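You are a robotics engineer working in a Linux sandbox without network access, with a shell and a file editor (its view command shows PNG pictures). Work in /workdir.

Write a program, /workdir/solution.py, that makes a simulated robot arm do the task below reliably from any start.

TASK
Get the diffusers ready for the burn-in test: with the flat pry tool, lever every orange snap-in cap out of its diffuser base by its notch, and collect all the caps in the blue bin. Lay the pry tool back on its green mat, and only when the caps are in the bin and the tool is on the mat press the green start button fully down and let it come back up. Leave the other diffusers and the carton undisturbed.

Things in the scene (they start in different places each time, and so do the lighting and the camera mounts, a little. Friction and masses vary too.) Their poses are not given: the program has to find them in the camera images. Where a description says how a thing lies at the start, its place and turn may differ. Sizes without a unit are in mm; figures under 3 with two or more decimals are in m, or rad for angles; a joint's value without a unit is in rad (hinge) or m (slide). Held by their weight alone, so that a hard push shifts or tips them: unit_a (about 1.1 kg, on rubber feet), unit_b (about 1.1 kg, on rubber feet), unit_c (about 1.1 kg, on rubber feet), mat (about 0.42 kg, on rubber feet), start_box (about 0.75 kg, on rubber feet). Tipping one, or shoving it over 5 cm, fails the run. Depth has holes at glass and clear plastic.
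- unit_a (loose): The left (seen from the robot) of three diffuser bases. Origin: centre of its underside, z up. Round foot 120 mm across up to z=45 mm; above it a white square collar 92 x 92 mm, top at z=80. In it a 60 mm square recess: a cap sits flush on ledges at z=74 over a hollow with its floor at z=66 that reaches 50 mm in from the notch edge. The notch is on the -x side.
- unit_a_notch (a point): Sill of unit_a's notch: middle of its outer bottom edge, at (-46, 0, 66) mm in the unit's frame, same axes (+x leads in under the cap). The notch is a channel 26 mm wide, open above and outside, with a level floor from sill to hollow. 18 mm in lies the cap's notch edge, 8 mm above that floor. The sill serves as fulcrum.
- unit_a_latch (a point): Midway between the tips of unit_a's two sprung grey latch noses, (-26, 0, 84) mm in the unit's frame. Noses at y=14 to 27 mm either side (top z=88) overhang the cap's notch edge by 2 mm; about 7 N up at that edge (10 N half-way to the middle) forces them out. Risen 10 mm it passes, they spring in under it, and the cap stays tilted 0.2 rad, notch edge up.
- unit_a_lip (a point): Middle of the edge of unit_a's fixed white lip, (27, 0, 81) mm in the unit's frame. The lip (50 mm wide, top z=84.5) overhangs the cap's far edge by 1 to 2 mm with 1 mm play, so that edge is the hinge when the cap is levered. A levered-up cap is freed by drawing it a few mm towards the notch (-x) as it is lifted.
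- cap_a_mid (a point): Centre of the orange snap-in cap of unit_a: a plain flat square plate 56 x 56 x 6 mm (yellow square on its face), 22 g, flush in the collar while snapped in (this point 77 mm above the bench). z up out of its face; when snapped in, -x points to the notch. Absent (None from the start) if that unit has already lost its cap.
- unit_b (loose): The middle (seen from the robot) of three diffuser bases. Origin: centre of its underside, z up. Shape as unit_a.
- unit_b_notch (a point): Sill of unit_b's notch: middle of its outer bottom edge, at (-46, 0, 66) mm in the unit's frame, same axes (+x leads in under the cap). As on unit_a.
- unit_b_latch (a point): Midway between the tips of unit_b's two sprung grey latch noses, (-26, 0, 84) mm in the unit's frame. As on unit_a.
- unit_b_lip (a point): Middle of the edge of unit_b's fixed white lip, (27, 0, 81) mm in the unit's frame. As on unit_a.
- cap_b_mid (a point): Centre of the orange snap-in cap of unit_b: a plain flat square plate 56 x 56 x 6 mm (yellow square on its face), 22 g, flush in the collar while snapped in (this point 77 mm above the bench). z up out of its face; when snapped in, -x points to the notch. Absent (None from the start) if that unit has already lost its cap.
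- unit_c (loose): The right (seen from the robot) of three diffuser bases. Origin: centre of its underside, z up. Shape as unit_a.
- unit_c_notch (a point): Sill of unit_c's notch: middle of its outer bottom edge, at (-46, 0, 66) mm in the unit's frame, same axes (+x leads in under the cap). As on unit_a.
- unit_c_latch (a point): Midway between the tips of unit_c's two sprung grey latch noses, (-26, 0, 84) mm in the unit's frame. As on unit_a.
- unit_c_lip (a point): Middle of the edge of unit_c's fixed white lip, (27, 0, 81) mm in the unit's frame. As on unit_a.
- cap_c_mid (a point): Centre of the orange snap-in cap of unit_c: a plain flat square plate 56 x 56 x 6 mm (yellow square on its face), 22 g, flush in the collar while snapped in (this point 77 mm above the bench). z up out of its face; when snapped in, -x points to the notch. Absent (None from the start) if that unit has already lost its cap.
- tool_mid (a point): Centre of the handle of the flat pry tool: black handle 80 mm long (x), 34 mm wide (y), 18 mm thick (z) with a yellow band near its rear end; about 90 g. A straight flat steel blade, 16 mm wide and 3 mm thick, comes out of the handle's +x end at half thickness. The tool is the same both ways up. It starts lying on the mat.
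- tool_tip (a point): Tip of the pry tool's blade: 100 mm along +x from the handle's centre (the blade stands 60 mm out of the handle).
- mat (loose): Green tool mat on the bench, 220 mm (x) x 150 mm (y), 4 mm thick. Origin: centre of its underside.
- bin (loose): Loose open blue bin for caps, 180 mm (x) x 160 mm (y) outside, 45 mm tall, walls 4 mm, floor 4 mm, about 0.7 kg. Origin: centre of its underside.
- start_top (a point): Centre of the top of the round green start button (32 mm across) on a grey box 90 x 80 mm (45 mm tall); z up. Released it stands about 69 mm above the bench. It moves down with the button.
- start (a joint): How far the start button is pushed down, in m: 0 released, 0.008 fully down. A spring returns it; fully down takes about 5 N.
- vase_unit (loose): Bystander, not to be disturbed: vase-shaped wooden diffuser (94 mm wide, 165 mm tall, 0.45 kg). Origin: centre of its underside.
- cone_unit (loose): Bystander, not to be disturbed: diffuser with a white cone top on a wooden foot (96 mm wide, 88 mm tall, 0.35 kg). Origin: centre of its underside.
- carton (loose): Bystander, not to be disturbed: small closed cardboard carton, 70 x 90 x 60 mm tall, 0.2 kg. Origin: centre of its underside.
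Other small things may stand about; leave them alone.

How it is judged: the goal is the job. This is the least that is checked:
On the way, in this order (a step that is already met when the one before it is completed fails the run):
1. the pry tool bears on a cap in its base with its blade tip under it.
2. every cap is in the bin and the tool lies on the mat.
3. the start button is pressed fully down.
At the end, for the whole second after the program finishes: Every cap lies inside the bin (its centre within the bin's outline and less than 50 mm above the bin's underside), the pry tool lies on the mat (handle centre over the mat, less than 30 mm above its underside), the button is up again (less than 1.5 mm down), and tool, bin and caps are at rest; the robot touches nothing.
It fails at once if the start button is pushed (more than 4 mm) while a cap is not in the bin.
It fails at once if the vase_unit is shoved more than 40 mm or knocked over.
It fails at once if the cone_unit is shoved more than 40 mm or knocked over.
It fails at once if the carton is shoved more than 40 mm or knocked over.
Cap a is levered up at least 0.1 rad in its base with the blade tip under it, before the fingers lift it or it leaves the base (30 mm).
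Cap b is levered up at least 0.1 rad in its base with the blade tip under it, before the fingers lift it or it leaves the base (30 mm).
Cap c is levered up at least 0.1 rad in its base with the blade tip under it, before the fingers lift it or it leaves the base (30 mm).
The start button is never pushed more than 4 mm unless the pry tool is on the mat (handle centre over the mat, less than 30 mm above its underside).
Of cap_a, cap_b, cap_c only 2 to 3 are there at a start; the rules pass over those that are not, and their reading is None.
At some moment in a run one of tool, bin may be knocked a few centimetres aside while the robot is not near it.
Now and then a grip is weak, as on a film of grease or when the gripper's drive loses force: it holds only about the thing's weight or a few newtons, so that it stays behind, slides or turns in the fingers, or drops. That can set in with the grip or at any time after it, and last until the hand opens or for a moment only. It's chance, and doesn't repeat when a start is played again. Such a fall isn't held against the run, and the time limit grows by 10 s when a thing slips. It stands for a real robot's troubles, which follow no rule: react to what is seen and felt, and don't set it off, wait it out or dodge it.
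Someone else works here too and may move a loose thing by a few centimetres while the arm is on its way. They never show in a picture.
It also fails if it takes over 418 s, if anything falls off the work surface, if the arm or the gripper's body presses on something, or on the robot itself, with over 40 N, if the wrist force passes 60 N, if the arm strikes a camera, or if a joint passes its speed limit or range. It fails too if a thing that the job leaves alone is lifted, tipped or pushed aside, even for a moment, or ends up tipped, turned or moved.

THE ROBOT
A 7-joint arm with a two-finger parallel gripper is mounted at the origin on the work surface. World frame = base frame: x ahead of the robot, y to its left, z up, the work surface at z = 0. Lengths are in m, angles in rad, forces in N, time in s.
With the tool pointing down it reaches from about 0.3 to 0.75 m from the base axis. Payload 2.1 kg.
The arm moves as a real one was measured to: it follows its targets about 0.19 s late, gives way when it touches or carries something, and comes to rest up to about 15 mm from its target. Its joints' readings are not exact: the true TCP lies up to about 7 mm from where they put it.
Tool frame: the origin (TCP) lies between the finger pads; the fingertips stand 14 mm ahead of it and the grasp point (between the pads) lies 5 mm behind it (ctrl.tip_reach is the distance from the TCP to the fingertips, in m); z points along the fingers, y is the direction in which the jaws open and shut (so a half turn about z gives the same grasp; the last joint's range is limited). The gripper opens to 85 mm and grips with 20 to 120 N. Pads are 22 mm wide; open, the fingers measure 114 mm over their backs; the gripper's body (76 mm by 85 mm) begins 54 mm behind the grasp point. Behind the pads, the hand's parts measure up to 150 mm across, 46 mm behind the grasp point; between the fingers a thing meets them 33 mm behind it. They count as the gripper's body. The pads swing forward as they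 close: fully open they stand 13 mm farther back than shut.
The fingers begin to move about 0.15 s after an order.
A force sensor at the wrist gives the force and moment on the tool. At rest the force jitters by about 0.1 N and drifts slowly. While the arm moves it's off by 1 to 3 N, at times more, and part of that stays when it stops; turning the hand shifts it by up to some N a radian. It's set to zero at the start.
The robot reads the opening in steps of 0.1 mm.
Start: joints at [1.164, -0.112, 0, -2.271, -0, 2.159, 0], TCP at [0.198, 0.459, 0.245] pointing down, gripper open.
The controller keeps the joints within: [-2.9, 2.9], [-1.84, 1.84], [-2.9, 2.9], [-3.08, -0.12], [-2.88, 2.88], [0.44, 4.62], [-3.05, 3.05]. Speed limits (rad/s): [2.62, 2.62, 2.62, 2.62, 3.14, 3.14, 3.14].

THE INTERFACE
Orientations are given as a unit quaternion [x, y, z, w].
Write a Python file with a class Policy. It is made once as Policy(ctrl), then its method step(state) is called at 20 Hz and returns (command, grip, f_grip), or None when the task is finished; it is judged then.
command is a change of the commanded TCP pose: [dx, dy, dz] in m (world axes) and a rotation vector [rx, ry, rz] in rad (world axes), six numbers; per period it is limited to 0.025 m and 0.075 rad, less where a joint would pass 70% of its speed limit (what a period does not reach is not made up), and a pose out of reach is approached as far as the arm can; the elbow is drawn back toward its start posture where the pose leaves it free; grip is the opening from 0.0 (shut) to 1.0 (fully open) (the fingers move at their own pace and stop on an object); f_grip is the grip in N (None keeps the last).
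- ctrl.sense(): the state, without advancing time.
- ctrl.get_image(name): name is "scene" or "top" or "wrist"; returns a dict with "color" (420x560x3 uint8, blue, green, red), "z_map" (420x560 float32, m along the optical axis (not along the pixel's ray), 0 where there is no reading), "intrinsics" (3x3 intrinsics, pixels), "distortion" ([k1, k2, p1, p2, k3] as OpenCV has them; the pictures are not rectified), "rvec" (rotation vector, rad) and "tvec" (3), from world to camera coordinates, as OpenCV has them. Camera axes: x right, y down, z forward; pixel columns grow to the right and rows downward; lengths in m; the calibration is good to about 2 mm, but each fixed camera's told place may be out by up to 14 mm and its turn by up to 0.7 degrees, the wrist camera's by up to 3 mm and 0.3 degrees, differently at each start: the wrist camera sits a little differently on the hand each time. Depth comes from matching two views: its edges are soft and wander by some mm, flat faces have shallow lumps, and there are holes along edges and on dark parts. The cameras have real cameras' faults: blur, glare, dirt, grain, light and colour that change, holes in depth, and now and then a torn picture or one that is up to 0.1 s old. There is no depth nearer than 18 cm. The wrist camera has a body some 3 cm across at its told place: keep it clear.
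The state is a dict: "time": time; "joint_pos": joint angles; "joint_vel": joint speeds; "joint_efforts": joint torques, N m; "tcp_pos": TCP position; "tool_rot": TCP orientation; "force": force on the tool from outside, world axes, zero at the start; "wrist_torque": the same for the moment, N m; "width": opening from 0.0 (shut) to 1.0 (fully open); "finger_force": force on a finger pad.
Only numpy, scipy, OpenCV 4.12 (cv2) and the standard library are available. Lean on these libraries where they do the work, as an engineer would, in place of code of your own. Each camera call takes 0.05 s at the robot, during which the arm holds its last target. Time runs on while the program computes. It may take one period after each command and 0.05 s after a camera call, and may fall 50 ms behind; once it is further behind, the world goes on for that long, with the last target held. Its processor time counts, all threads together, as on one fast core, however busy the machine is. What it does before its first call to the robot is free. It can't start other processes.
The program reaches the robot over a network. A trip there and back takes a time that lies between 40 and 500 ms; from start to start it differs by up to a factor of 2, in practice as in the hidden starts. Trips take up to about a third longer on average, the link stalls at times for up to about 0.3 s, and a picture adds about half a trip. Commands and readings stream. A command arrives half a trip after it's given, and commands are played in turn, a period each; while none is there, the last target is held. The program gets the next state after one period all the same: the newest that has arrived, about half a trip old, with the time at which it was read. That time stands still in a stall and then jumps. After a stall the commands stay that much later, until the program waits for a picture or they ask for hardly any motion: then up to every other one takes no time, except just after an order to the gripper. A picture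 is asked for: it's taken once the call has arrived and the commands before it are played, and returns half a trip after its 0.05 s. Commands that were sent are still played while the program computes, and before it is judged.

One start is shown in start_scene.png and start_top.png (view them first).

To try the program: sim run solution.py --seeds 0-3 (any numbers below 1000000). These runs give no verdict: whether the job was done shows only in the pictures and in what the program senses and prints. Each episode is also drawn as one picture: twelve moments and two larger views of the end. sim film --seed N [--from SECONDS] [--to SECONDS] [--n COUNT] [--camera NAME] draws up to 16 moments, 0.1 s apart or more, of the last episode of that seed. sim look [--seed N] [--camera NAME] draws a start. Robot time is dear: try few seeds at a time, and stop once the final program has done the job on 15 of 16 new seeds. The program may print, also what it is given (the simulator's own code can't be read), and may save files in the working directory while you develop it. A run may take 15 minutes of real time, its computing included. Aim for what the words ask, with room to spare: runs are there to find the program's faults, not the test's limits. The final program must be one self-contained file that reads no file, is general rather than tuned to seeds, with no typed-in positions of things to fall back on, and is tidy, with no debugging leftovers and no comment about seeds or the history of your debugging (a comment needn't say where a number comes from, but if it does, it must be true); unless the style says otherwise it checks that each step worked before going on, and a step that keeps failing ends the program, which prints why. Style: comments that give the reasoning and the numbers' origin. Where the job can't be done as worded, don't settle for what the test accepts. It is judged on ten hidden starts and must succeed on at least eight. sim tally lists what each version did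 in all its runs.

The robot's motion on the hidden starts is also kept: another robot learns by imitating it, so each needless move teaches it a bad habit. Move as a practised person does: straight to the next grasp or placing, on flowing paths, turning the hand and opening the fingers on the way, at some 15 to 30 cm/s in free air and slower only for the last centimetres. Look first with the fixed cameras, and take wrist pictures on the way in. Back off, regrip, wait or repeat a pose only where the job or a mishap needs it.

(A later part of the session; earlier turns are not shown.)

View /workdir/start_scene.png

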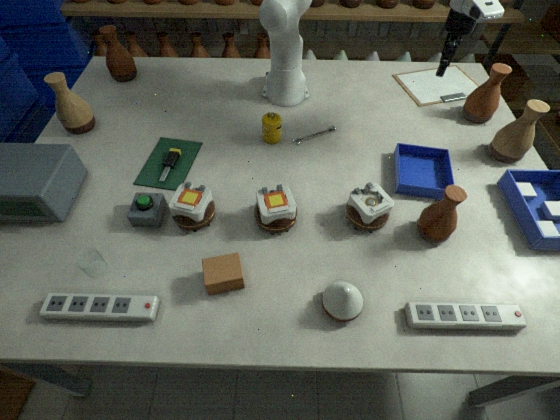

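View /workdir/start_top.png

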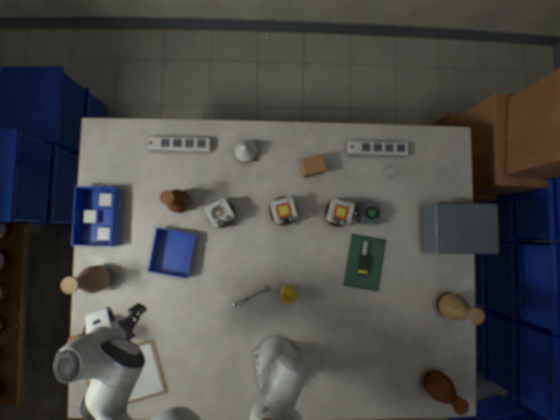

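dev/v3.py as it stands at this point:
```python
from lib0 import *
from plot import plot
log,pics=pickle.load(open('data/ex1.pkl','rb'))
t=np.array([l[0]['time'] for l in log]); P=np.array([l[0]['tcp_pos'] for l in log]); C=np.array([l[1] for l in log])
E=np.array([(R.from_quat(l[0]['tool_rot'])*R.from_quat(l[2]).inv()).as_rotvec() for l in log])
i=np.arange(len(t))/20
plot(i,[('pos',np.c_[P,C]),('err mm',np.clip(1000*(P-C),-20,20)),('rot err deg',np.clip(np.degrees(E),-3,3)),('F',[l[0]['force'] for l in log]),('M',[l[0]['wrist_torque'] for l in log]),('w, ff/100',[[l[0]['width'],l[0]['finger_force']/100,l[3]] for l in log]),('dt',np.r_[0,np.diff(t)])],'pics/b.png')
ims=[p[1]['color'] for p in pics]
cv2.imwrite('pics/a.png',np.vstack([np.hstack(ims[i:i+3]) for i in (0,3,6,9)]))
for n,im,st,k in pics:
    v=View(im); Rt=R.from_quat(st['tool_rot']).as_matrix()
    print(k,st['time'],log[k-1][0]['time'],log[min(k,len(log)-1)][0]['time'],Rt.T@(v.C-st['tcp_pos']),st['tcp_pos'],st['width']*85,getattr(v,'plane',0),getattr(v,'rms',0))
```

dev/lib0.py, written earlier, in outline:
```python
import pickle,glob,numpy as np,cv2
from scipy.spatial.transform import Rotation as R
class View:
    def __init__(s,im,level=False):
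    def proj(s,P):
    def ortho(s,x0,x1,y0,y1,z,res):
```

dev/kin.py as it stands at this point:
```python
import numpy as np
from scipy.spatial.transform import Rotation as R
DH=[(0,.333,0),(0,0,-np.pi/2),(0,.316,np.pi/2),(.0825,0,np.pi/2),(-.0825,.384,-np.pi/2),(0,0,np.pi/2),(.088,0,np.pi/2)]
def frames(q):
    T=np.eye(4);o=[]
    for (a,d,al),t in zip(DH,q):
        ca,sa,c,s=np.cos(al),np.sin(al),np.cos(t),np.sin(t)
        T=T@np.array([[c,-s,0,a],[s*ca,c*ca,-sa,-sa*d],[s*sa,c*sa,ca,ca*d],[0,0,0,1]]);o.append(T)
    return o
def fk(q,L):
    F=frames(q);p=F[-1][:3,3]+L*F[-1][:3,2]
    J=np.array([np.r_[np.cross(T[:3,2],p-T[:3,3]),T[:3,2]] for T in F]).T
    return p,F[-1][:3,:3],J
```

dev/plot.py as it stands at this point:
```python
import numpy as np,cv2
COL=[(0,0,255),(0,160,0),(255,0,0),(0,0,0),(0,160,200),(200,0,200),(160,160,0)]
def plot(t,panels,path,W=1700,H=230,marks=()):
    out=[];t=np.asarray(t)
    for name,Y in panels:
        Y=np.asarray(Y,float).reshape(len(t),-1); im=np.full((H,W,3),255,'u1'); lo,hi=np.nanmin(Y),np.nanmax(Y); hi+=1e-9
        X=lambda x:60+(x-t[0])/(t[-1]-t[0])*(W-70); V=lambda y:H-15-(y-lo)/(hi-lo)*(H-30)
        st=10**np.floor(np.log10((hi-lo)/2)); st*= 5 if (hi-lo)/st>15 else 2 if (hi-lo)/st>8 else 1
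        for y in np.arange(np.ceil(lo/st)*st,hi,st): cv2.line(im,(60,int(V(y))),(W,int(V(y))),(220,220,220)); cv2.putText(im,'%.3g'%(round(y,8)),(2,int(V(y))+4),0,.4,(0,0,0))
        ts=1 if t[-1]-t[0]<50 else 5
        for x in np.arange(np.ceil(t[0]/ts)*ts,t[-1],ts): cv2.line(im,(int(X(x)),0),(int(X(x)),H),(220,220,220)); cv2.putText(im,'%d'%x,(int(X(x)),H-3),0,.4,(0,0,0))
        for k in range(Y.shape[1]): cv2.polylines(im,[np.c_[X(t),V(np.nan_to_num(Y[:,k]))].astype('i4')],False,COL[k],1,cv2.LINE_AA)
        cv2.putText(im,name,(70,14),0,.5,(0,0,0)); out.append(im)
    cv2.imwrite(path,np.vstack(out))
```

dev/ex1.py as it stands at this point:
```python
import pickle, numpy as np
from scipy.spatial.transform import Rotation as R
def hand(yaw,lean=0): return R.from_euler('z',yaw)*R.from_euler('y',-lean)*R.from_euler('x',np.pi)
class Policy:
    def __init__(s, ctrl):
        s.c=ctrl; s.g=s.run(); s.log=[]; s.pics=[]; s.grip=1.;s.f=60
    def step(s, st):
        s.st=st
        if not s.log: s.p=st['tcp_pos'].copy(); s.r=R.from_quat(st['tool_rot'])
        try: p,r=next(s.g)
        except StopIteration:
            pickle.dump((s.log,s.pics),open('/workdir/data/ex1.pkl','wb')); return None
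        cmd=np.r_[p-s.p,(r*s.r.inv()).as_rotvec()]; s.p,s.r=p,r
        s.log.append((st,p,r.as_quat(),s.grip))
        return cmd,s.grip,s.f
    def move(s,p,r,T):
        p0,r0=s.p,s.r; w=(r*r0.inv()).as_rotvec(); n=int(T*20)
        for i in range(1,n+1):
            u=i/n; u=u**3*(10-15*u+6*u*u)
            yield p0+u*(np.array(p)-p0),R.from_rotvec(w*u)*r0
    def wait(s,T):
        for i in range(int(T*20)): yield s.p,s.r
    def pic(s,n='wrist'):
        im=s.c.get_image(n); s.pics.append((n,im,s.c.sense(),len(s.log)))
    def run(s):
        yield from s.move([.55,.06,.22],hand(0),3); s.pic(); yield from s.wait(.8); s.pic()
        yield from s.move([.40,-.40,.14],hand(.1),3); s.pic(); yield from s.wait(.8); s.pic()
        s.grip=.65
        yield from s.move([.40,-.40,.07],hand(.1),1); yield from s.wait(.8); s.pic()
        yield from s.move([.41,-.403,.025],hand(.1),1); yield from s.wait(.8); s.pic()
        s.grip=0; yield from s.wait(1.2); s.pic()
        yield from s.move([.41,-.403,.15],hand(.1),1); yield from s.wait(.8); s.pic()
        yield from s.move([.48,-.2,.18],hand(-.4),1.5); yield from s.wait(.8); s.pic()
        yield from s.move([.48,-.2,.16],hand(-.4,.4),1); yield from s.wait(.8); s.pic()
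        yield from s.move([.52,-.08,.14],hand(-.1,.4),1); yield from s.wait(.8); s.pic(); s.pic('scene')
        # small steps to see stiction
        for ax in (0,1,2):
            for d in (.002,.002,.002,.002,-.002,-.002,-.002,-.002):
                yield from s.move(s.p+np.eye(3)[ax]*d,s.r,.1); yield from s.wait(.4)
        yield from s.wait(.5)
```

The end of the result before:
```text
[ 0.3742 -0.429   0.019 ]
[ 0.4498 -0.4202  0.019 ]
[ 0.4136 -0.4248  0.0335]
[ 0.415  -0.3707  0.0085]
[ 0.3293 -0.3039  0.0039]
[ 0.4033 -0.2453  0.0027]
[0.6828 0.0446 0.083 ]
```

```bash
cd /workdir; python3 - <<'E'
s=open('dev/ex1.py').read()
s=s[:s.index('    def run(s):')].replace('ex1.pkl','ex2.pkl')+'''    def run(s):
        yield from s.move([.45,.0,.24],hand(0),2)
        s.grip=.75
        yield from s.move([.41,-.428,.12],hand(.116),2); yield from s.wait(.4); s.pic()
        yield from s.move([.412,-.428,.021],hand(.116),1.5); yield from s.wait(.6); s.pic()
        s.grip=0;s.f=100; yield from s.wait(1.2); s.pic()
        yield from s.move([.41,-.42,.17],hand(.1),1); yield from s.wait(.4); s.pic()
        yield from s.move([.54,-.21,.18],hand(-.5,.45),1.5); yield from s.wait(.4); s.pic()
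        yield from s.move([.56,-.13,.16],hand(-.4,.4),1); yield from s.wait(.4); s.pic()
        yield from s.move([.62,-.04,.16],hand(0,.4),1); yield from s.wait(.4); s.pic(); s.pic('scene');s.pic('top')
        yield from s.move([.62,.04,.2],hand(0,.5),1); yield from s.wait(.4); s.pic()
        yield from s.move([.66,-.04,.16],hand(0,0),1); yield from s.wait(.4); s.pic()
        yield from s.move([.50,.04,.15],hand(0,0),1.5); yield from s.wait(.4); s.pic()
        p0=s.p.copy()
        rng=np.random.default_rng(0)
        for k in range(14):
            yield from s.move(p0+rng.uniform(-1,1,3)*[.04,.04,.025],hand(0,0)*R.from_rotvec(rng.uniform(-.1,.1,3)),1.8)
            if k%2: yield from s.wait(.6)
'''
open('dev/ex2.py','w').write(s)
E
sim run dev/ex2.py --seeds 1; sed -i 's/ex1.pkl/ex2.pkl/' dev/v3.py; python3 dev/v3.py
```

View /workdir/pics/a.png

```text
seed 1: ran (55.81 s)
  peaks (forces smoothed over 0.04 s; joint_speed as a share of its limit): {'wrist_N': 5.83, 'joint_speed': 0.53}; upsets: ['bin knocked at 40.0 s']
seed 1 drawn, picture: /workdir/pics/film_8_1.png
1 run
88 4.7917 4.2083 4.25 [-0.0693 -0.0171 -0.1292] [ 0.4097 -0.4242  0.1162] 63.81569086651052 [ 0.0028 -0.009   0.0006] 0.0020035375999071926
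130 7.4333 6.8583 6.8833 [-0.0692 -0.0166 -0.1284] [ 0.4091 -0.4223  0.0201] 63.81569086651052 [ 0.0079 -0.0036 -0.0018] 0.000481057741749999
154 9.1833 8.5583 8.6083 [-0.0693 -0.0165 -0.1282] [ 0.4115 -0.426   0.0218] 33.81686182669789 [-0.0015 -0.0099  0.0009] 0.0004935569047350599
182 11.0833 10.5417 10.6 [-0.0691 -0.0163 -0.1283] [ 0.4143 -0.42    0.1694] 0.0 [ 0.0018 -0.0125 -0.0003] 0.0019454885940883464
220 13.55 12.975 13.025 [-0.0692 -0.0166 -0.1282] [ 0.5416 -0.2107  0.1731] 0.0 [ 0.0012 -0.0136  0.0013] 0.001541865392105651
248 15.475 14.8833 14.9333 [-0.0691 -0.0162 -0.1281] [ 0.5588 -0.1286  0.1587] 0.0 [ 0.0054 -0.0104 -0.0003] 0.0009141744493202318
276 17.3833 16.8333 16.875 [-0.0692 -0.0156 -0.1282] [ 0.617  -0.0401  0.1582] 0.0 [ 0.0065 -0.0079 -0.    ] 0.0007982599434062458
276 17.9083 16.8333 16.875 [ 0.7316  0.0006 -0.3562] [ 0.617  -0.04    0.1581] 0.0 [ 0.0019  0.0063 -0.0068] 0.002280625677073537
276 18.4167 16.8333 16.875 [ 0.2923 -0.0394 -1.0443] [ 0.617  -0.04    0.1581] 0.0 [-0.003   0.0099 -0.0044] 0.0025951148652983516
304 20.375 19.7417 19.825 [-0.0691 -0.0164 -0.1282] [0.6224 0.0399 0.1936] 0.0 [ 0.0076 -0.0068  0.    ] 0.0008817622422319043
332 22.325 21.725 21.7667 [-0.0697 -0.0165 -0.1271] [ 0.66   -0.0425  0.1564] 0.0 [ 0.0066 -0.0129  0.0002] 0.0007774020186869927
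370 24.7583 24.15 24.2 [-0.0692 -0.0163 -0.1281] [0.5021 0.036  0.1464] 0.0 [ 0.0072 -0.0099  0.0005] 0.0007605232226533946
```

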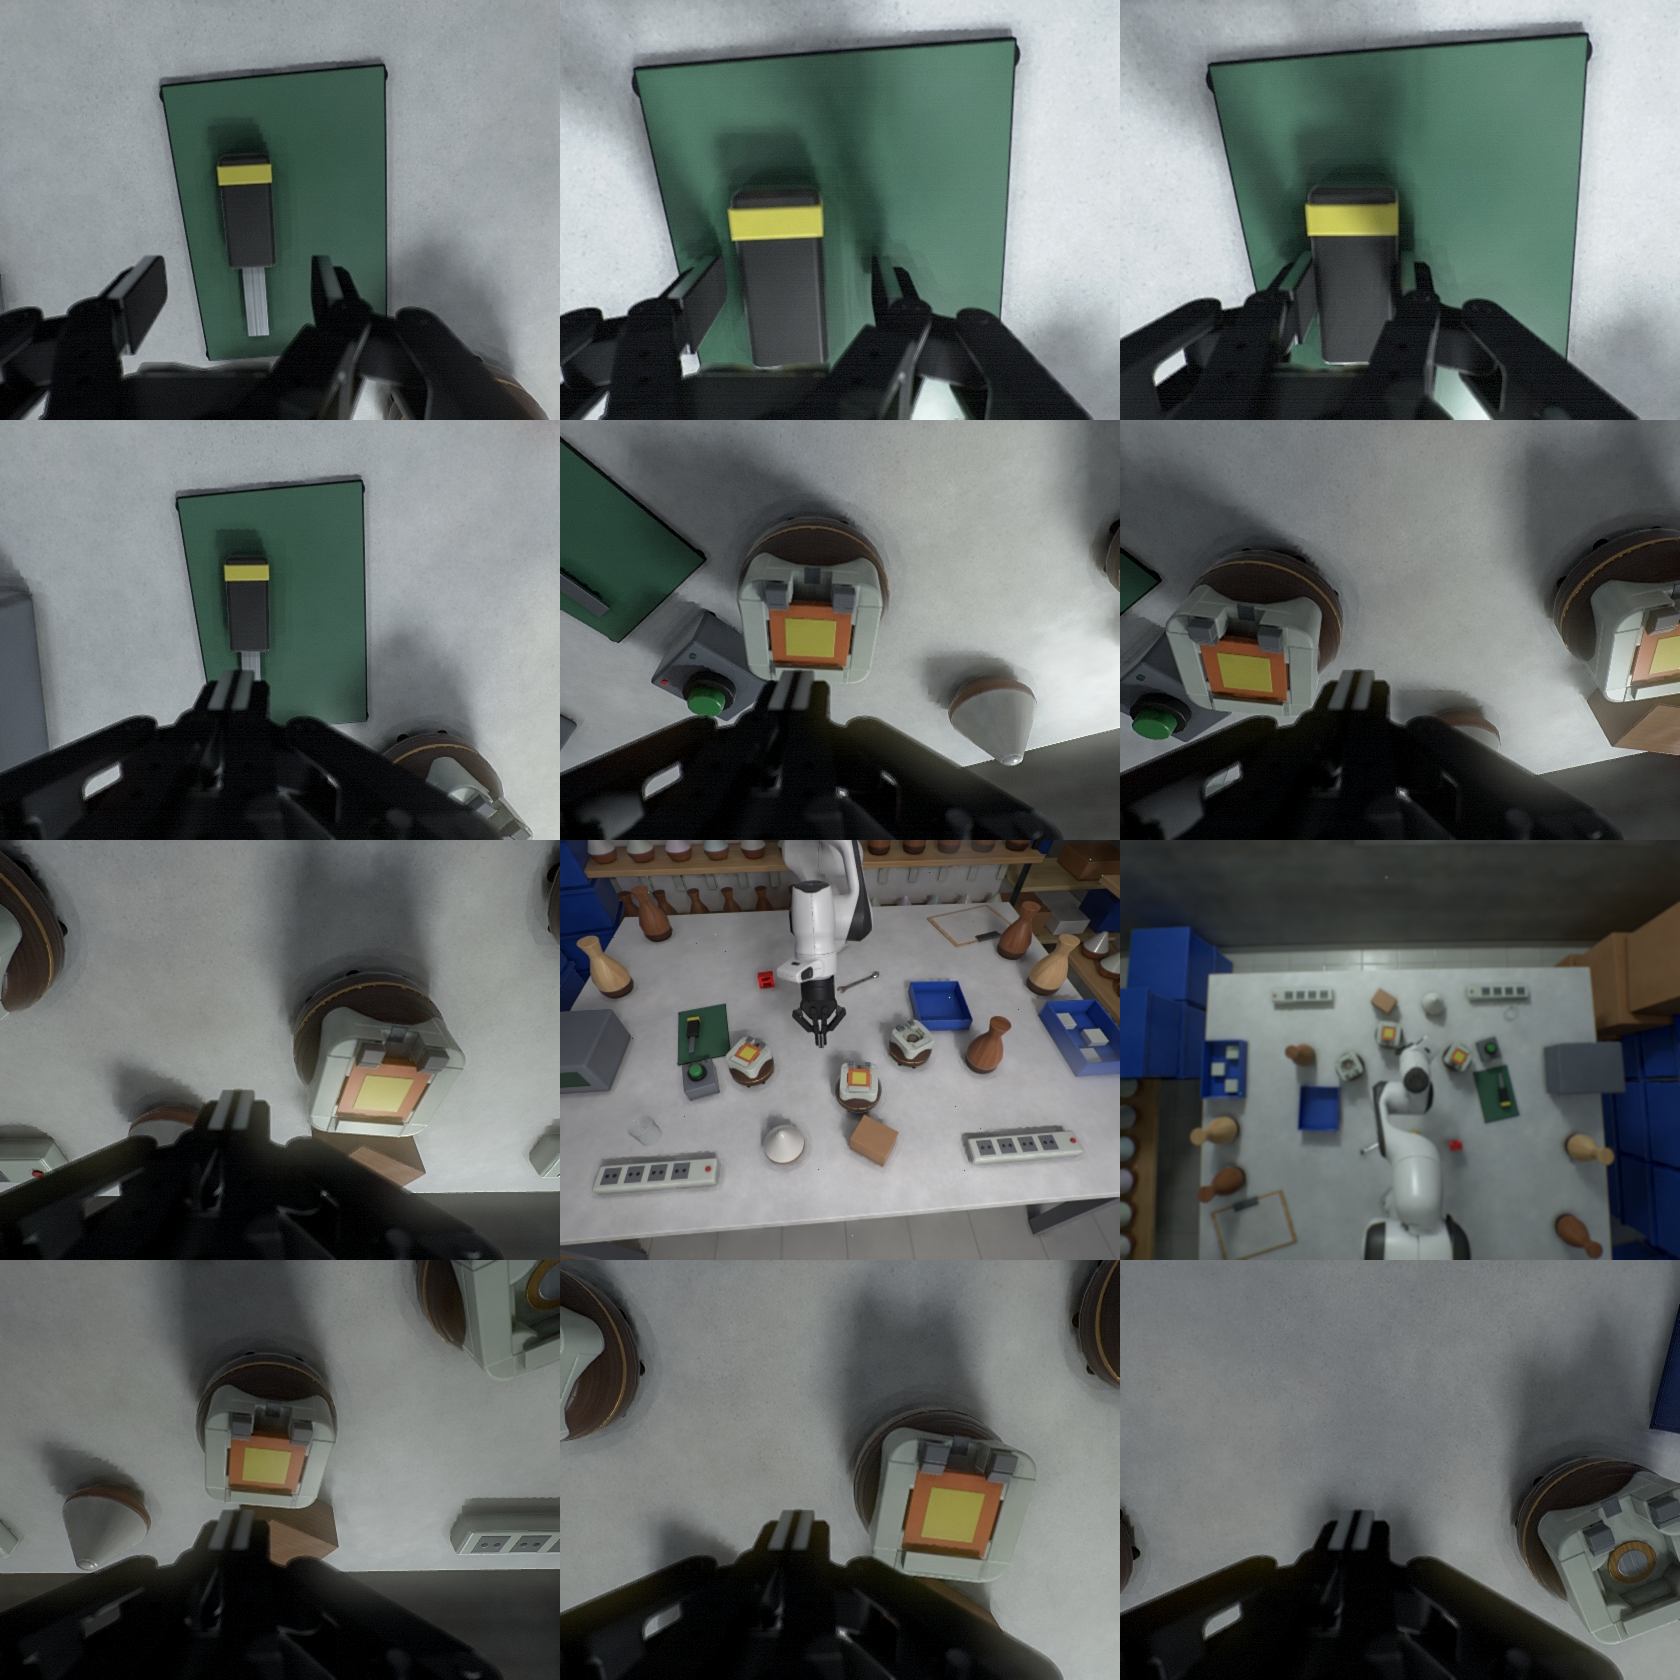

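```bash
cd /workdir; cat > dev/v6.py <<'E'
from lib0 import *
log,pics=pickle.load(open('data/ex2.pkl','rb'))
for k in range(128,182,1):
    l=log[k];s=l[0];print(k,round(s['time'],2),s['tcp_pos'],s['force'],round(s['width']*85,1),round(s['finger_force'],1))
E
python3 dev/v6.py; sim tally
```

View /workdir/pics/film_8_1.png

```text
128 6.8 [ 0.4085 -0.4214  0.0207] [-0.5369  0.2136 -0.222 ] 63.8 0.0
129 6.86 [ 0.4087 -0.4216  0.0206] [-0.3241  0.3836  0.1152] 63.8 0.0
130 6.88 [ 0.4087 -0.4217  0.0206] [-0.3139  0.2134  0.1366] 63.8 0.0
131 7.49 [ 0.4091 -0.4223  0.0201] [-0.3579 -0.0671  0.0382] 63.8 0.0
132 7.55 [ 0.4091 -0.4224  0.0201] [-0.3697 -0.0607  0.1568] 63.8 0.0
133 7.6 [ 0.4091 -0.4224  0.0201] [-0.3018  0.0478  0.1692] 63.8 0.0
134 7.65 [ 0.4091 -0.4224  0.0201] [-0.3278 -0.0694  0.0943] 63.8 0.0
135 7.69 [ 0.4092 -0.4224  0.0201] [-0.4561 -0.1444 -0.0223] 63.8 0.0
136 7.74 [ 0.4092 -0.4223  0.0201] [-0.2826 -0.0554  0.3096] 63.8 0.0
137 7.75 [ 0.4092 -0.4223  0.0201] [-0.3793 -0.3123  0.3208] 63.8 0.0
138 7.8 [ 0.4092 -0.4223  0.0201] [-0.496  -0.0537  0.4826] 63.8 0.0
139 7.89 [ 0.4093 -0.4223  0.0201] [-0.3129 -0.1714  0.1411] 63.8 0.0
140 7.95 [ 0.4093 -0.4222  0.0201] [-0.2771 -0.0911 -0.0142] 61.4 0.0
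141 8.0 [ 0.4094 -0.4222  0.0201] [-0.3413  0.1075  0.2665] 54.4 0.0
142 8.05 [ 0.4096 -0.4228  0.0202] [-1.405  -1.1044  3.7878] 47.0 2.6
143 8.09 [ 0.4101 -0.4246  0.0211] [-0.3253 -1.9345  2.0266] 40.8 1.1
144 8.14 [ 0.4104 -0.4261  0.0219] [-1.6764  1.8296 11.0914] 33.4 26.9
145 8.19 [ 0.4108 -0.4267  0.0227] [-0.3293 -0.0043  0.076 ] 31.6 99.5
146 8.24 [ 0.4109 -0.4264  0.0224] [-2.4927 -0.3687  5.7548] 31.6 100.7
147 8.28 [ 0.4109 -0.4264  0.0223] [-1.5273  0.3444  5.1727] 31.6 100.5
148 8.33 [ 0.4109 -0.4264  0.0223] [-0.6684  0.383   4.5304] 31.6 98.9
149 8.36 [ 0.411  -0.4264  0.0223] [-1.6152  0.0391  3.5759] 31.6 100.2
150 8.43 [ 0.411  -0.4263  0.0222] [-0.7672 -0.9228  0.7544] 33.1 33.6
151 8.48 [ 0.411  -0.4262  0.0221] [-0.3795 -0.6498  0.1525] 33.8 4.3
152 8.53 [ 0.411  -0.4261  0.022 ] [-0.4011 -0.7285  0.4105] 33.8 3.3
153 8.56 [ 0.411  -0.4261  0.0219] [-0.4548 -0.8417  0.4195] 33.8 3.2
154 8.61 [ 0.411  -0.426   0.0219] [-0.2981 -0.6546  1.5426] 33.8 3.2
155 9.23 [ 0.4116 -0.426   0.0218] [-0.837   0.3557  3.4605] 33.8 3.0
156 9.3 [ 0.4116 -0.426   0.0218] [-0.7797  0.1936  3.5437] 33.8 3.0
157 9.32 [ 0.4116 -0.426   0.0218] [-0.9483  0.149   3.4335] 33.8 3.0
158 9.38 [ 0.4116 -0.426   0.0218] [-0.9262 -0.298   3.4695] 33.8 3.0
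159 9.45 [ 0.4116 -0.426   0.0218] [-0.8813  0.0504  3.5072] 33.8 3.0
160 9.47 [ 0.4116 -0.426   0.0218] [-0.7992  0.1102  3.5807] 33.8 3.0
161 9.54 [ 0.4116 -0.426   0.0218] [-0.6958  0.2214  3.2132] 33.8 3.0
162 9.6 [ 0.4116 -0.426   0.0218] [-0.7018  0.119   3.4169] 33.8 3.0
163 9.65 [ 0.4116 -0.426   0.0218] [-0.7588  0.1001  3.2114] 33.8 2.9
164 9.69 [ 0.4117 -0.426   0.0218] [-0.6373  0.2528  2.9271] 33.8 2.7
165 9.75 [ 0.4118 -0.426   0.0219] [-0.5558 -0.0824  1.5315] 33.8 1.9
166 9.79 [ 0.4119 -0.426   0.022 ] [-0.3862 -0.292  -0.0582] 33.8 1.3
167 9.84 [ 0.4122 -0.4262  0.0226] [-0.6585  0.4001 -0.4616] 33.8 1.5
168 9.89 [ 0.413  -0.4266  0.0243] [-0.3605  0.191  -1.1172] 33.8 2.5
169 9.95 [ 0.4142 -0.4272  0.0285] [-0.5757  0.3126 -1.9272] 33.8 2.9
170 9.99 [ 0.4149 -0.4274  0.0333] [-0.4954  0.4731 -2.2215] 33.7 3.0
171 10.04 [ 0.4157 -0.4274  0.0413] [ 0.6613 -0.4241 -1.0679] 32.6 0.0
172 10.07 [ 0.4162 -0.4275  0.048 ] [ 0.329  -0.1041 -1.4041] 27.3 0.0
173 10.12 [ 0.4169 -0.4275  0.058 ] [ 0.002  -0.5713 -0.7342] 20.7 0.0
174 10.15 [ 0.4174 -0.4275  0.067 ] [-0.1779 -0.3103  0.0185] 15.4 0.0
175 10.22 [ 0.4182 -0.4271  0.0868] [ 0.2857 -0.8975  0.6236] 4.6 0.0
176 10.25 [ 0.4184 -0.4267  0.0971] [ 0.2809 -0.2127  0.7511] 0.7 0.0
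177 10.3 [ 0.4186 -0.4261  0.1127] [ 1.3454 -1.1571  0.7055] 0.0 0.0
178 10.38 [ 0.4182 -0.4247  0.1363] [ 0.3386 -0.395   1.265 ] 0.0 0.0
179 10.44 [ 0.4175 -0.4236  0.1499] [-0.4342 -0.1311  2.4686] 0.0 0.0
180 10.49 [ 0.4169 -0.4227  0.159 ] [ 0.0875 -0.2791  1.2019] 0.0 0.0
181 10.54 [ 0.4164 -0.422   0.1655] [-0.6782 -0.2429  1.0577] 0.0 0.0
version 1, dev/cap0.py: 6 runs, on seeds 0-5; peak wrist force 0 N, highest fall 0 mm, largest shift of a thing to be left alone 0 mm
version 2, dev/ex1.py: 1 runs, on seeds 1; peak wrist force 19 N, highest fall 0 mm, largest shift of a thing to be left alone 0 mm
version 3, dev/ex2.py: 1 runs, on seeds 1; peak wrist force 6 N, highest fall 0 mm, largest shift of a thing to be left alone 0 mm
The program as it stands hasn't run.
```

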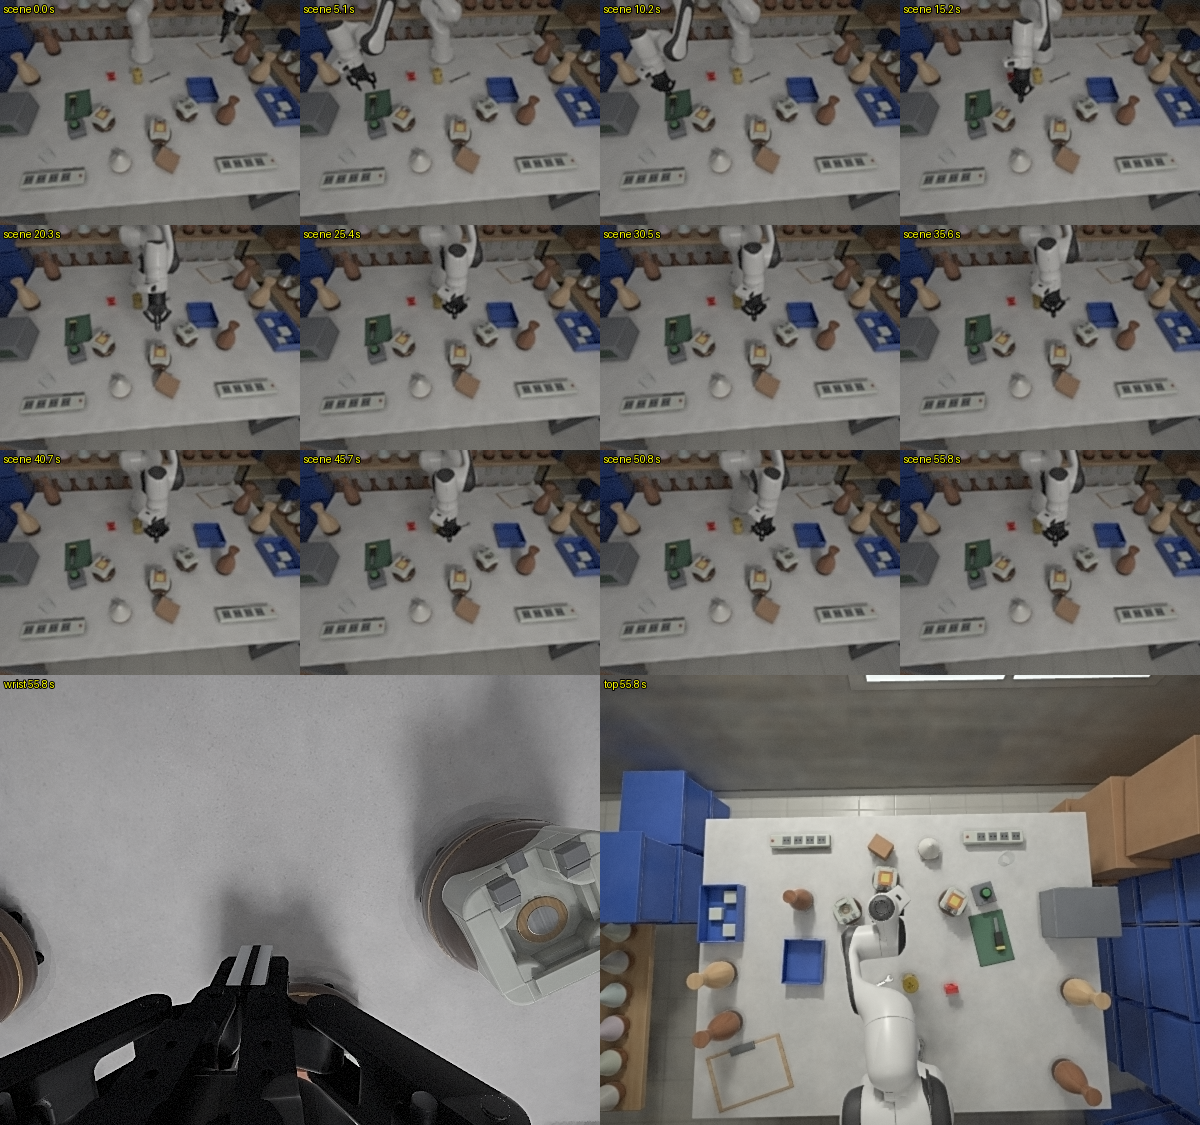

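```bash
cd /workdir; cat > dev/fit.py <<'E'
from lib0 import *
from kin import *
from plot import plot
from scipy.optimize import least_squares
log,pics=pickle.load(open('data/ex2.pkl','rb'))
L=.2664
t=np.array([l[0]['time'] for l in log]);P=np.array([l[0]['tcp_pos'] for l in log]);Cm=np.array([l[1] for l in log])
Rr=R.from_quat([l[0]['tool_rot'] for l in log]);Rc=R.from_quat([l[2] for l in log])
Q=np.array([l[0]['joint_pos'] for l in log]);V=np.array([l[0]['joint_vel'] for l in log]);E=np.array([l[0]['joint_efforts'] for l in log])
a=385; idx=np.arange(a,len(log)-1)
tc=np.arange(len(log))*.05; tc+=np.median((t-tc)[idx])
from scipy.spatial.transform import Slerp
J=np.array([fk(q,L)[2] for q in Q[idx]]); Ji=np.linalg.pinv(J)
def dq(d):
    tt=np.clip(t[idx]-d,tc[0],tc[-1])
    e=np.c_[np.array([np.interp(tt,tc,Cm[:,k]) for k in range(3)]).T-P[idx],(Slerp(tc,Rc)(tt)*Rr[idx].inv()).as_rotvec()]
    return np.einsum('nij,nj->ni',Ji,e)
D=dq(.38)
plot(t[idx],[('j%d  dq mrad, v/10'%(k+1),np.c_[1000*D[:,k],100*V[idx,k]]) for k in range(7)],'pics/b.png')
E
python3 dev/fit.py
```

View /workdir/pics/b.png

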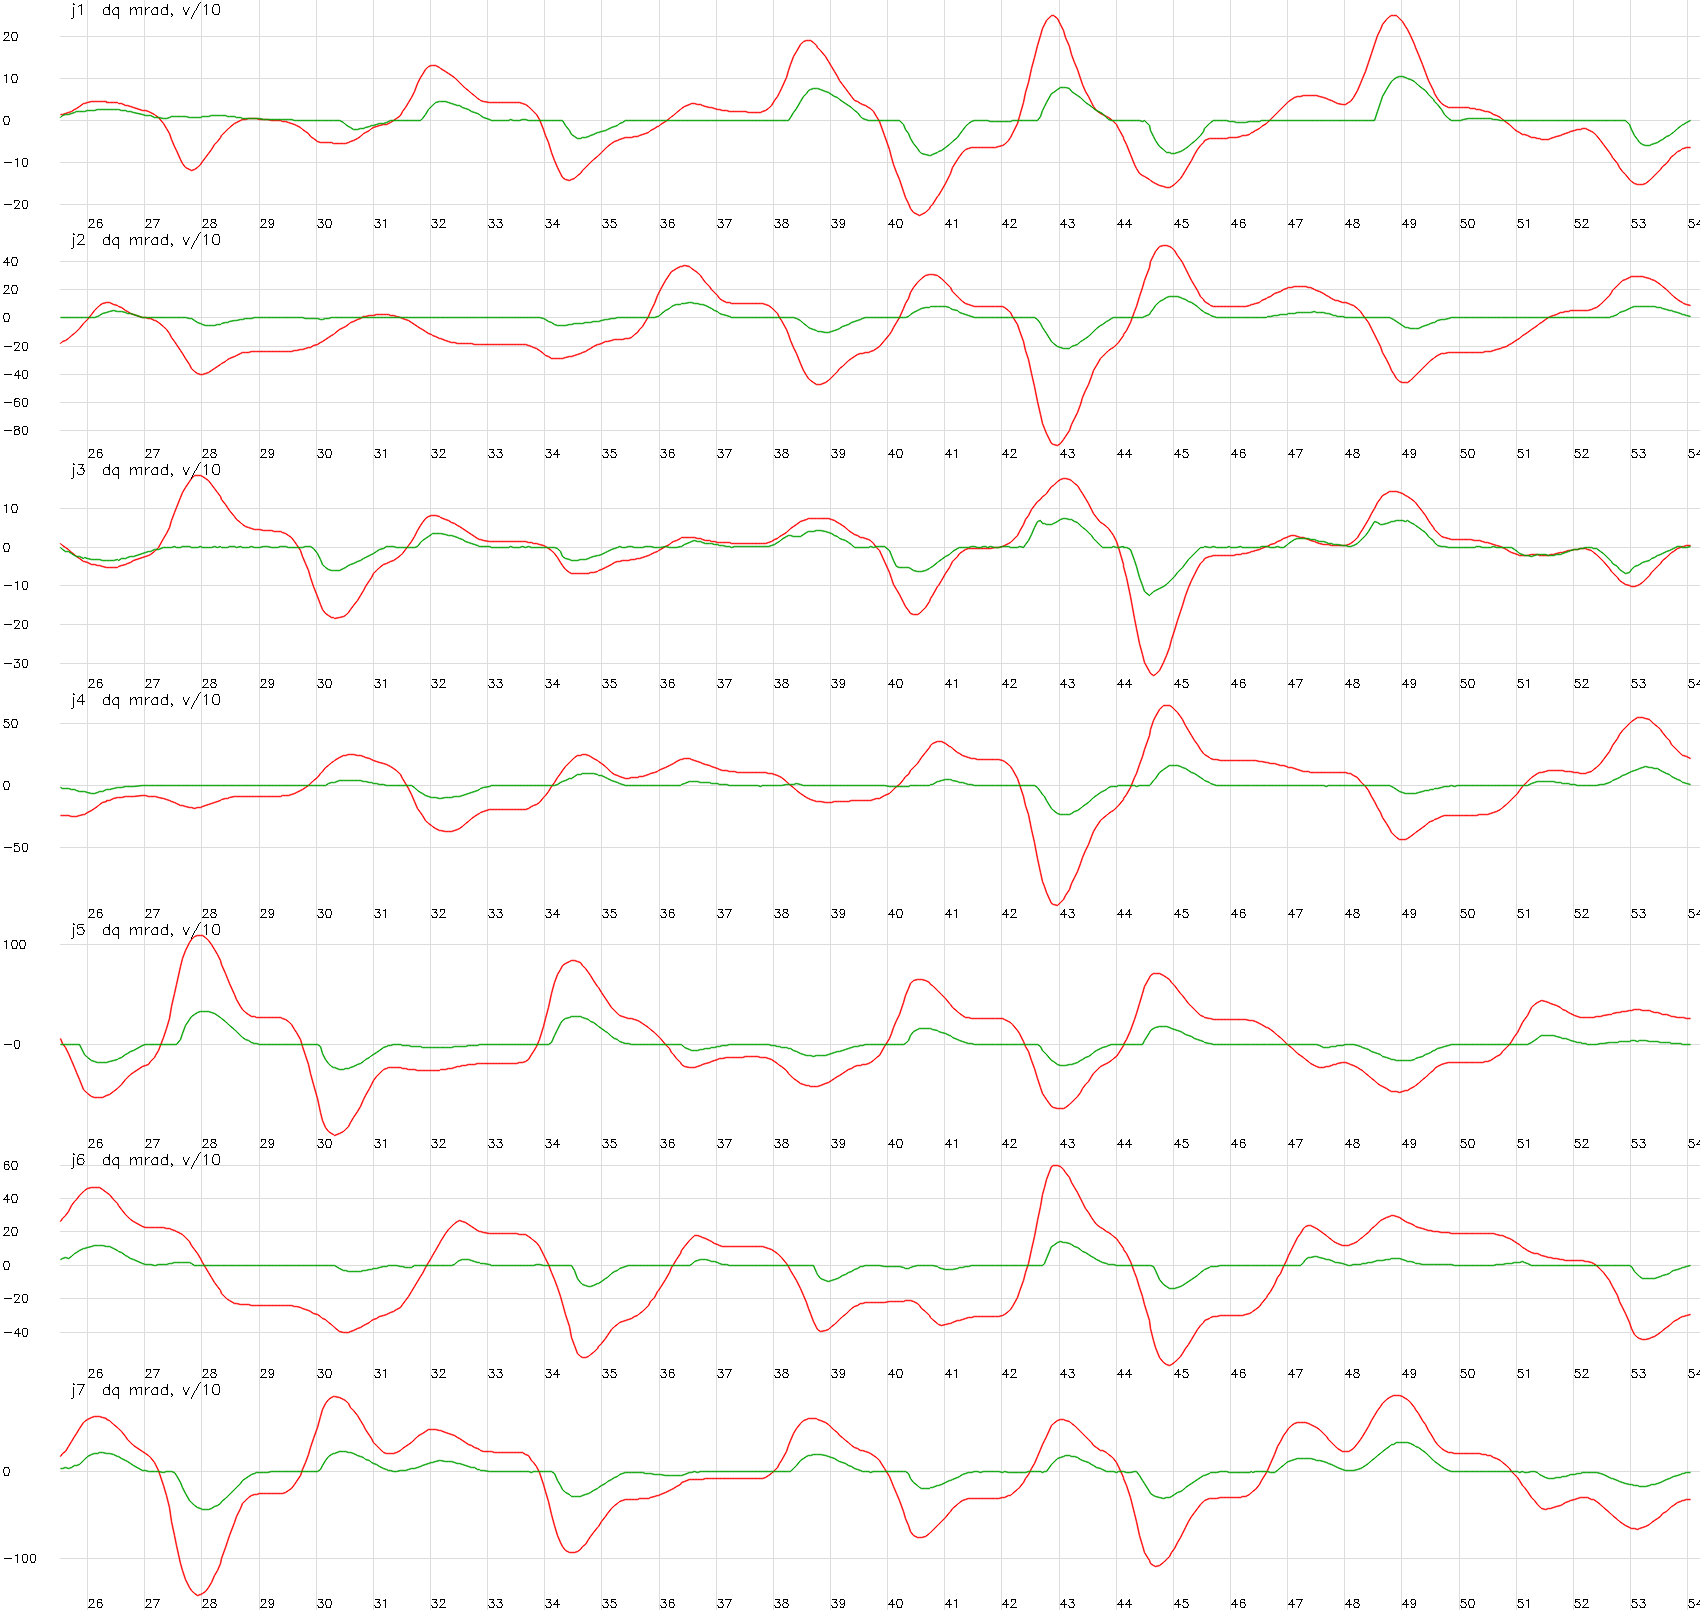

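```bash
cd /workdir; cat >> dev/fit.py <<'E'
v=V[idx];q=Q[idx];e=E[idx]
def tau(p):
    Kq=p[:7];Kx=np.repeat(p[7:9],3);Dq=p[9:16];Dx=np.repeat(p[16:18],3);D=dq(p[18])
    JD=np.einsum('nij,nj->ni',J,D);JV=np.einsum('nij,nj->ni',J,v)
    return Kq*D-Dq*v+np.einsum('nij,ni->nj',J,Kx*JD-Dx*JV)
A=np.c_[q-q.mean(0),np.ones(len(q))]; A=np.c_[A,A[:,[1,3,5]]**2,A[:,1]*A[:,3]]
def res(p):
    r=e-tau(p); return (r-A@np.linalg.lstsq(A,r,rcond=None)[0]).ravel()
p0=np.r_[40,30,50,25,35,25,10,400,15,4,6,5,5,3,2,1,37,2,.35]
print(res(p0).reshape(-1,7).std(0))
s=least_squares(res,p0,x_scale=p0);print(s.x,res(s.x).reshape(-1,7).std(0))
for p in (s.x,p0):
  T=tau(p)
  for k in range(7):
    m=abs(v[:,k])>.006
    B=np.c_[np.sign(v[m,k]),v[m,k],np.ones(m.sum())];c=np.linalg.lstsq(B,T[m,k],rcond=None)[0];print(k+1,c,np.std(B@c-T[m,k]))
T=tau(s.x)
plot(t[idx],[('j%d  tau, v'%(k+1),np.c_[T[:,k],5*V[idx,k]]) for k in range(7)],'pics/b.png')
E
python3 dev/fit.py
```

View /workdir/pics/b.png

```text
[0.882  0.5426 0.9924 0.6154 0.6098 0.279  0.2792]
[ 80.467   49.8024  24.202   20.1905  33.9111  28.9894  10.8978 168.108   -0.8708  12.3602   9.4717  -5.2098   4.5274   5.0274   3.4686   1.4752
  13.777    0.0867   0.4551] [0.1627 0.1177 0.3781 0.1323 0.1649 0.0692 0.0818]
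1 [ 0.2861  1.788  -0.1189] 0.3519253840559852
2 [ 0.9169  0.5432 -0.6521] 0.28948238651670705
3 [-0.0103 15.4918 -0.024 ] 0.23521205444539275
4 [0.4738 0.9582 0.1433] 0.18274683499762004
5 [0.6736 0.8118 0.1402] 0.22609453286956935
6 [ 0.6694  0.2255 -0.0985] 0.07253691407336361
7 [ 0.2444  0.3231 -0.0559] 0.0769387348435737
1 [ 0.7406 10.5687 -0.0554] 1.070481296784118
2 [ 1.3185  2.143  -1.0427] 0.7712934207785833
3 [-0.0346 35.6626 -0.0392] 0.8549865771985488
4 [0.9792 3.8586 0.4352] 0.8169993784718028
5 [0.7562 6.6003 0.1459] 0.4085665294594004
6 [0.9965 0.0665 0.0493] 0.27561831470085096
7 [ 0.3271  2.0545 -0.0723] 0.21874403048540522
```

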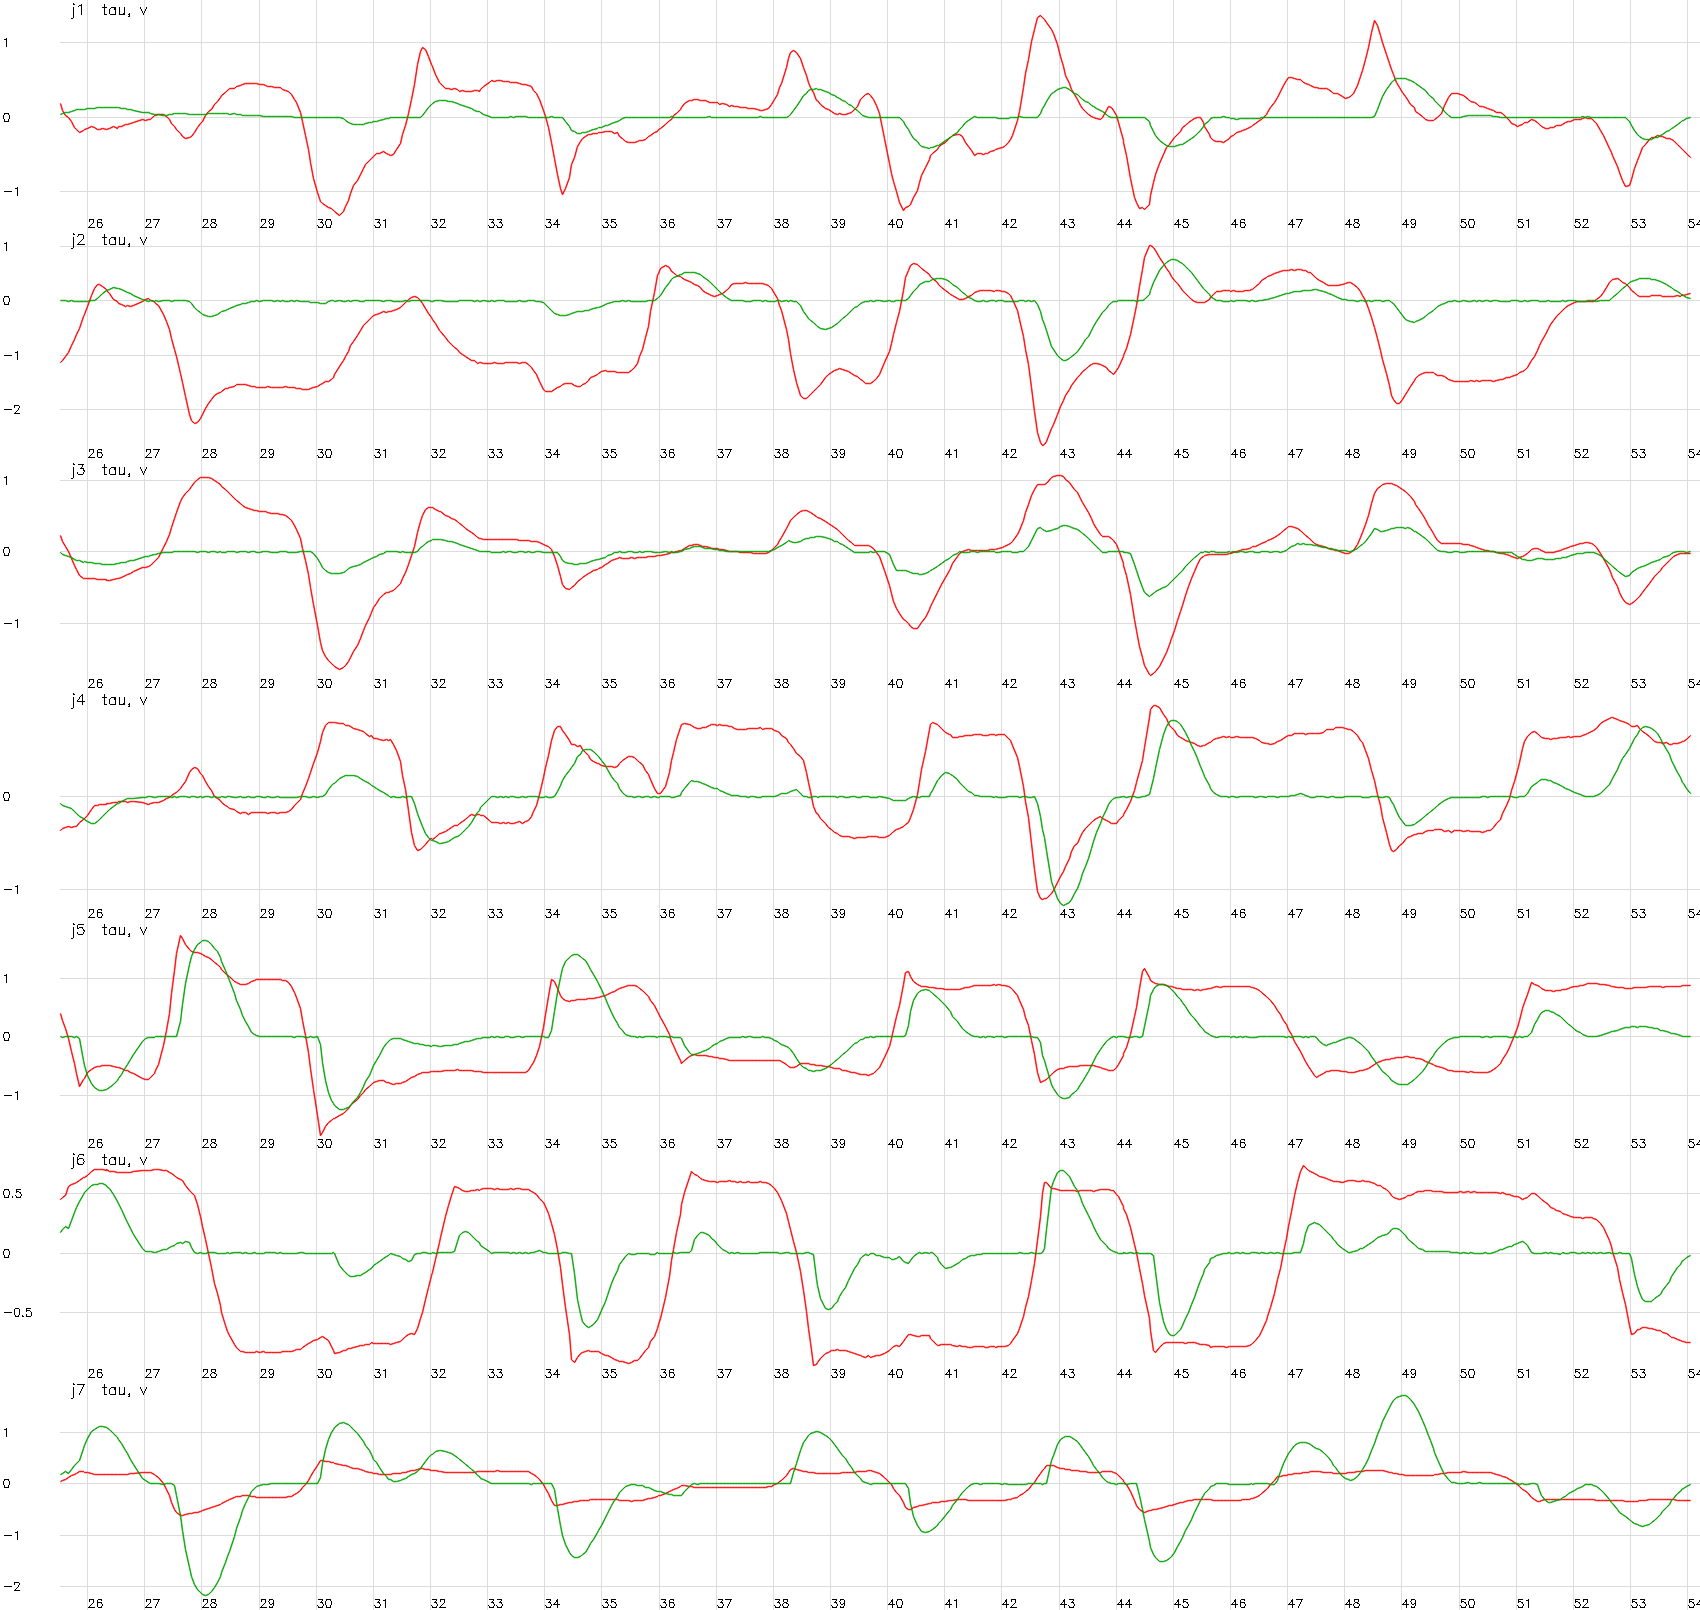

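```bash
cd /workdir; python3 - <<'E'
s=open('dev/fit.py').read()
s=s[:s.index('def tau(p)')]+'''
N=np.array([np.linalg.svd(j)[2][-1] for j in J]);N*=np.sign(N[:,:1])
J0=np.array([fk(x,0)[2] for x in q])
A=np.c_[q-q.mean(0),np.ones(len(q))]
from scipy.ndimage import gaussian_filter1d as gf
# gravity model: mass moments of links 2..7
def greg(x):
    F=frames(x);out=np.zeros((7,28))
    for i,T in enumerate(F):
        for j in range(i+1):
            z=F[j][:3,2];o=F[j][:3,3]
            out[j,4*i]=np.cross(z,T[:3,3]-o)[2]
            for k in range(3): out[j,4*i+1+k]=np.cross(z,T[:3,k])[2]
    return out
G=np.array([greg(x) for x in q])
def model(p):
    Kq=p[:7];Kx=np.repeat(p[7:9],3);Dq=p[9:16];Dx=np.repeat(p[16:18],3);D=dq(p[18]);Jx=J0+(J-J0)*p[19]/L
    JD=np.einsum('nij,nj->ni',Jx,D);JV=np.einsum('nij,nj->ni',Jx,v)
    T=Kq*D-Dq*v+np.einsum('nij,ni->nj',Jx,Kx*JD-Dx*JV)
    u=Kq*N;u/=np.linalg.norm(u,axis=1)[:,None]
    Pj=np.eye(7)-u[:,:,None]*u[:,None]
    c=np.linalg.lstsq((Pj@G).reshape(-1,28),(Pj@(e-T)[...,None]).ravel(),rcond=1e-4)[0]
    r=e-T-G@c; n=(r*u).sum(1)[:,None]*u
    return r-n,T+n
p0=np.r_[40,30,50,25,35,25,10,400,15,4,6,5,5,3,2,1,37,2,.42,.107]
print(model(p0)[0].std(0))
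s=least_squares(lambda p:model(p)[0].ravel(),p0,x_scale=p0);print(s.x,model(s.x)[0].std(0))
T=model(s.x)[1]
acc=np.gradient(gf(v,1,axis=0),.05,axis=0)
for k in range(7):
    m=abs(v[:,k])>.006
    B=np.c_[np.sign(v[m,k]),v[m,k],np.ones(m.sum()),acc[m]];c=np.linalg.lstsq(B,T[m,k],rcond=None)[0];print(k+1,c[:3],c[3+k],np.std(B@c-T[m,k]))
plot(t[idx],[('j%d  tau, v'%(k+1),np.c_[T[:,k],5*V[idx,k]]) for k in range(7)],'pics/b.png')
'''
open('dev/fit.py','w').write(s)
E
python3 dev/fit.py
```

```text
[0.6313 0.347  0.511  0.2901 0.4074 0.132  0.215 ]
[ 23.7755  30.6242  36.5213  27.4494  31.8073  23.1293   7.3905 371.9214  16.487    3.3268   7.416   20.4791   6.787    3.0987   1.4279   0.6654
  20.8089   2.9444   0.4904   0.0889] [0.1892 0.1319 0.1232 0.1002 0.1394 0.067  0.0829]
1 [ 0.8013 -1.2388  0.0021] 1.216183781045365 0.19985814160303303
2 [ 1.0646 -0.2582 -0.8598] 1.6404241234671877 0.15462337699862597
3 [ 0.7659  0.7887 -0.0728] 0.9712394471900632 0.14139107600653042
4 [0.6997 0.0377 0.3361] 0.7884660705350853 0.12465090102275507
5 [0.8175 0.3575 0.1371] 0.20920706669739414 0.14948358038491527
6 [ 0.7035 -0.0361 -0.0107] 0.03410337222584152 0.05140638791489086
7 [ 0.247   0.3985 -0.0722] 0.2359240393942078 0.06531756069098003
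```

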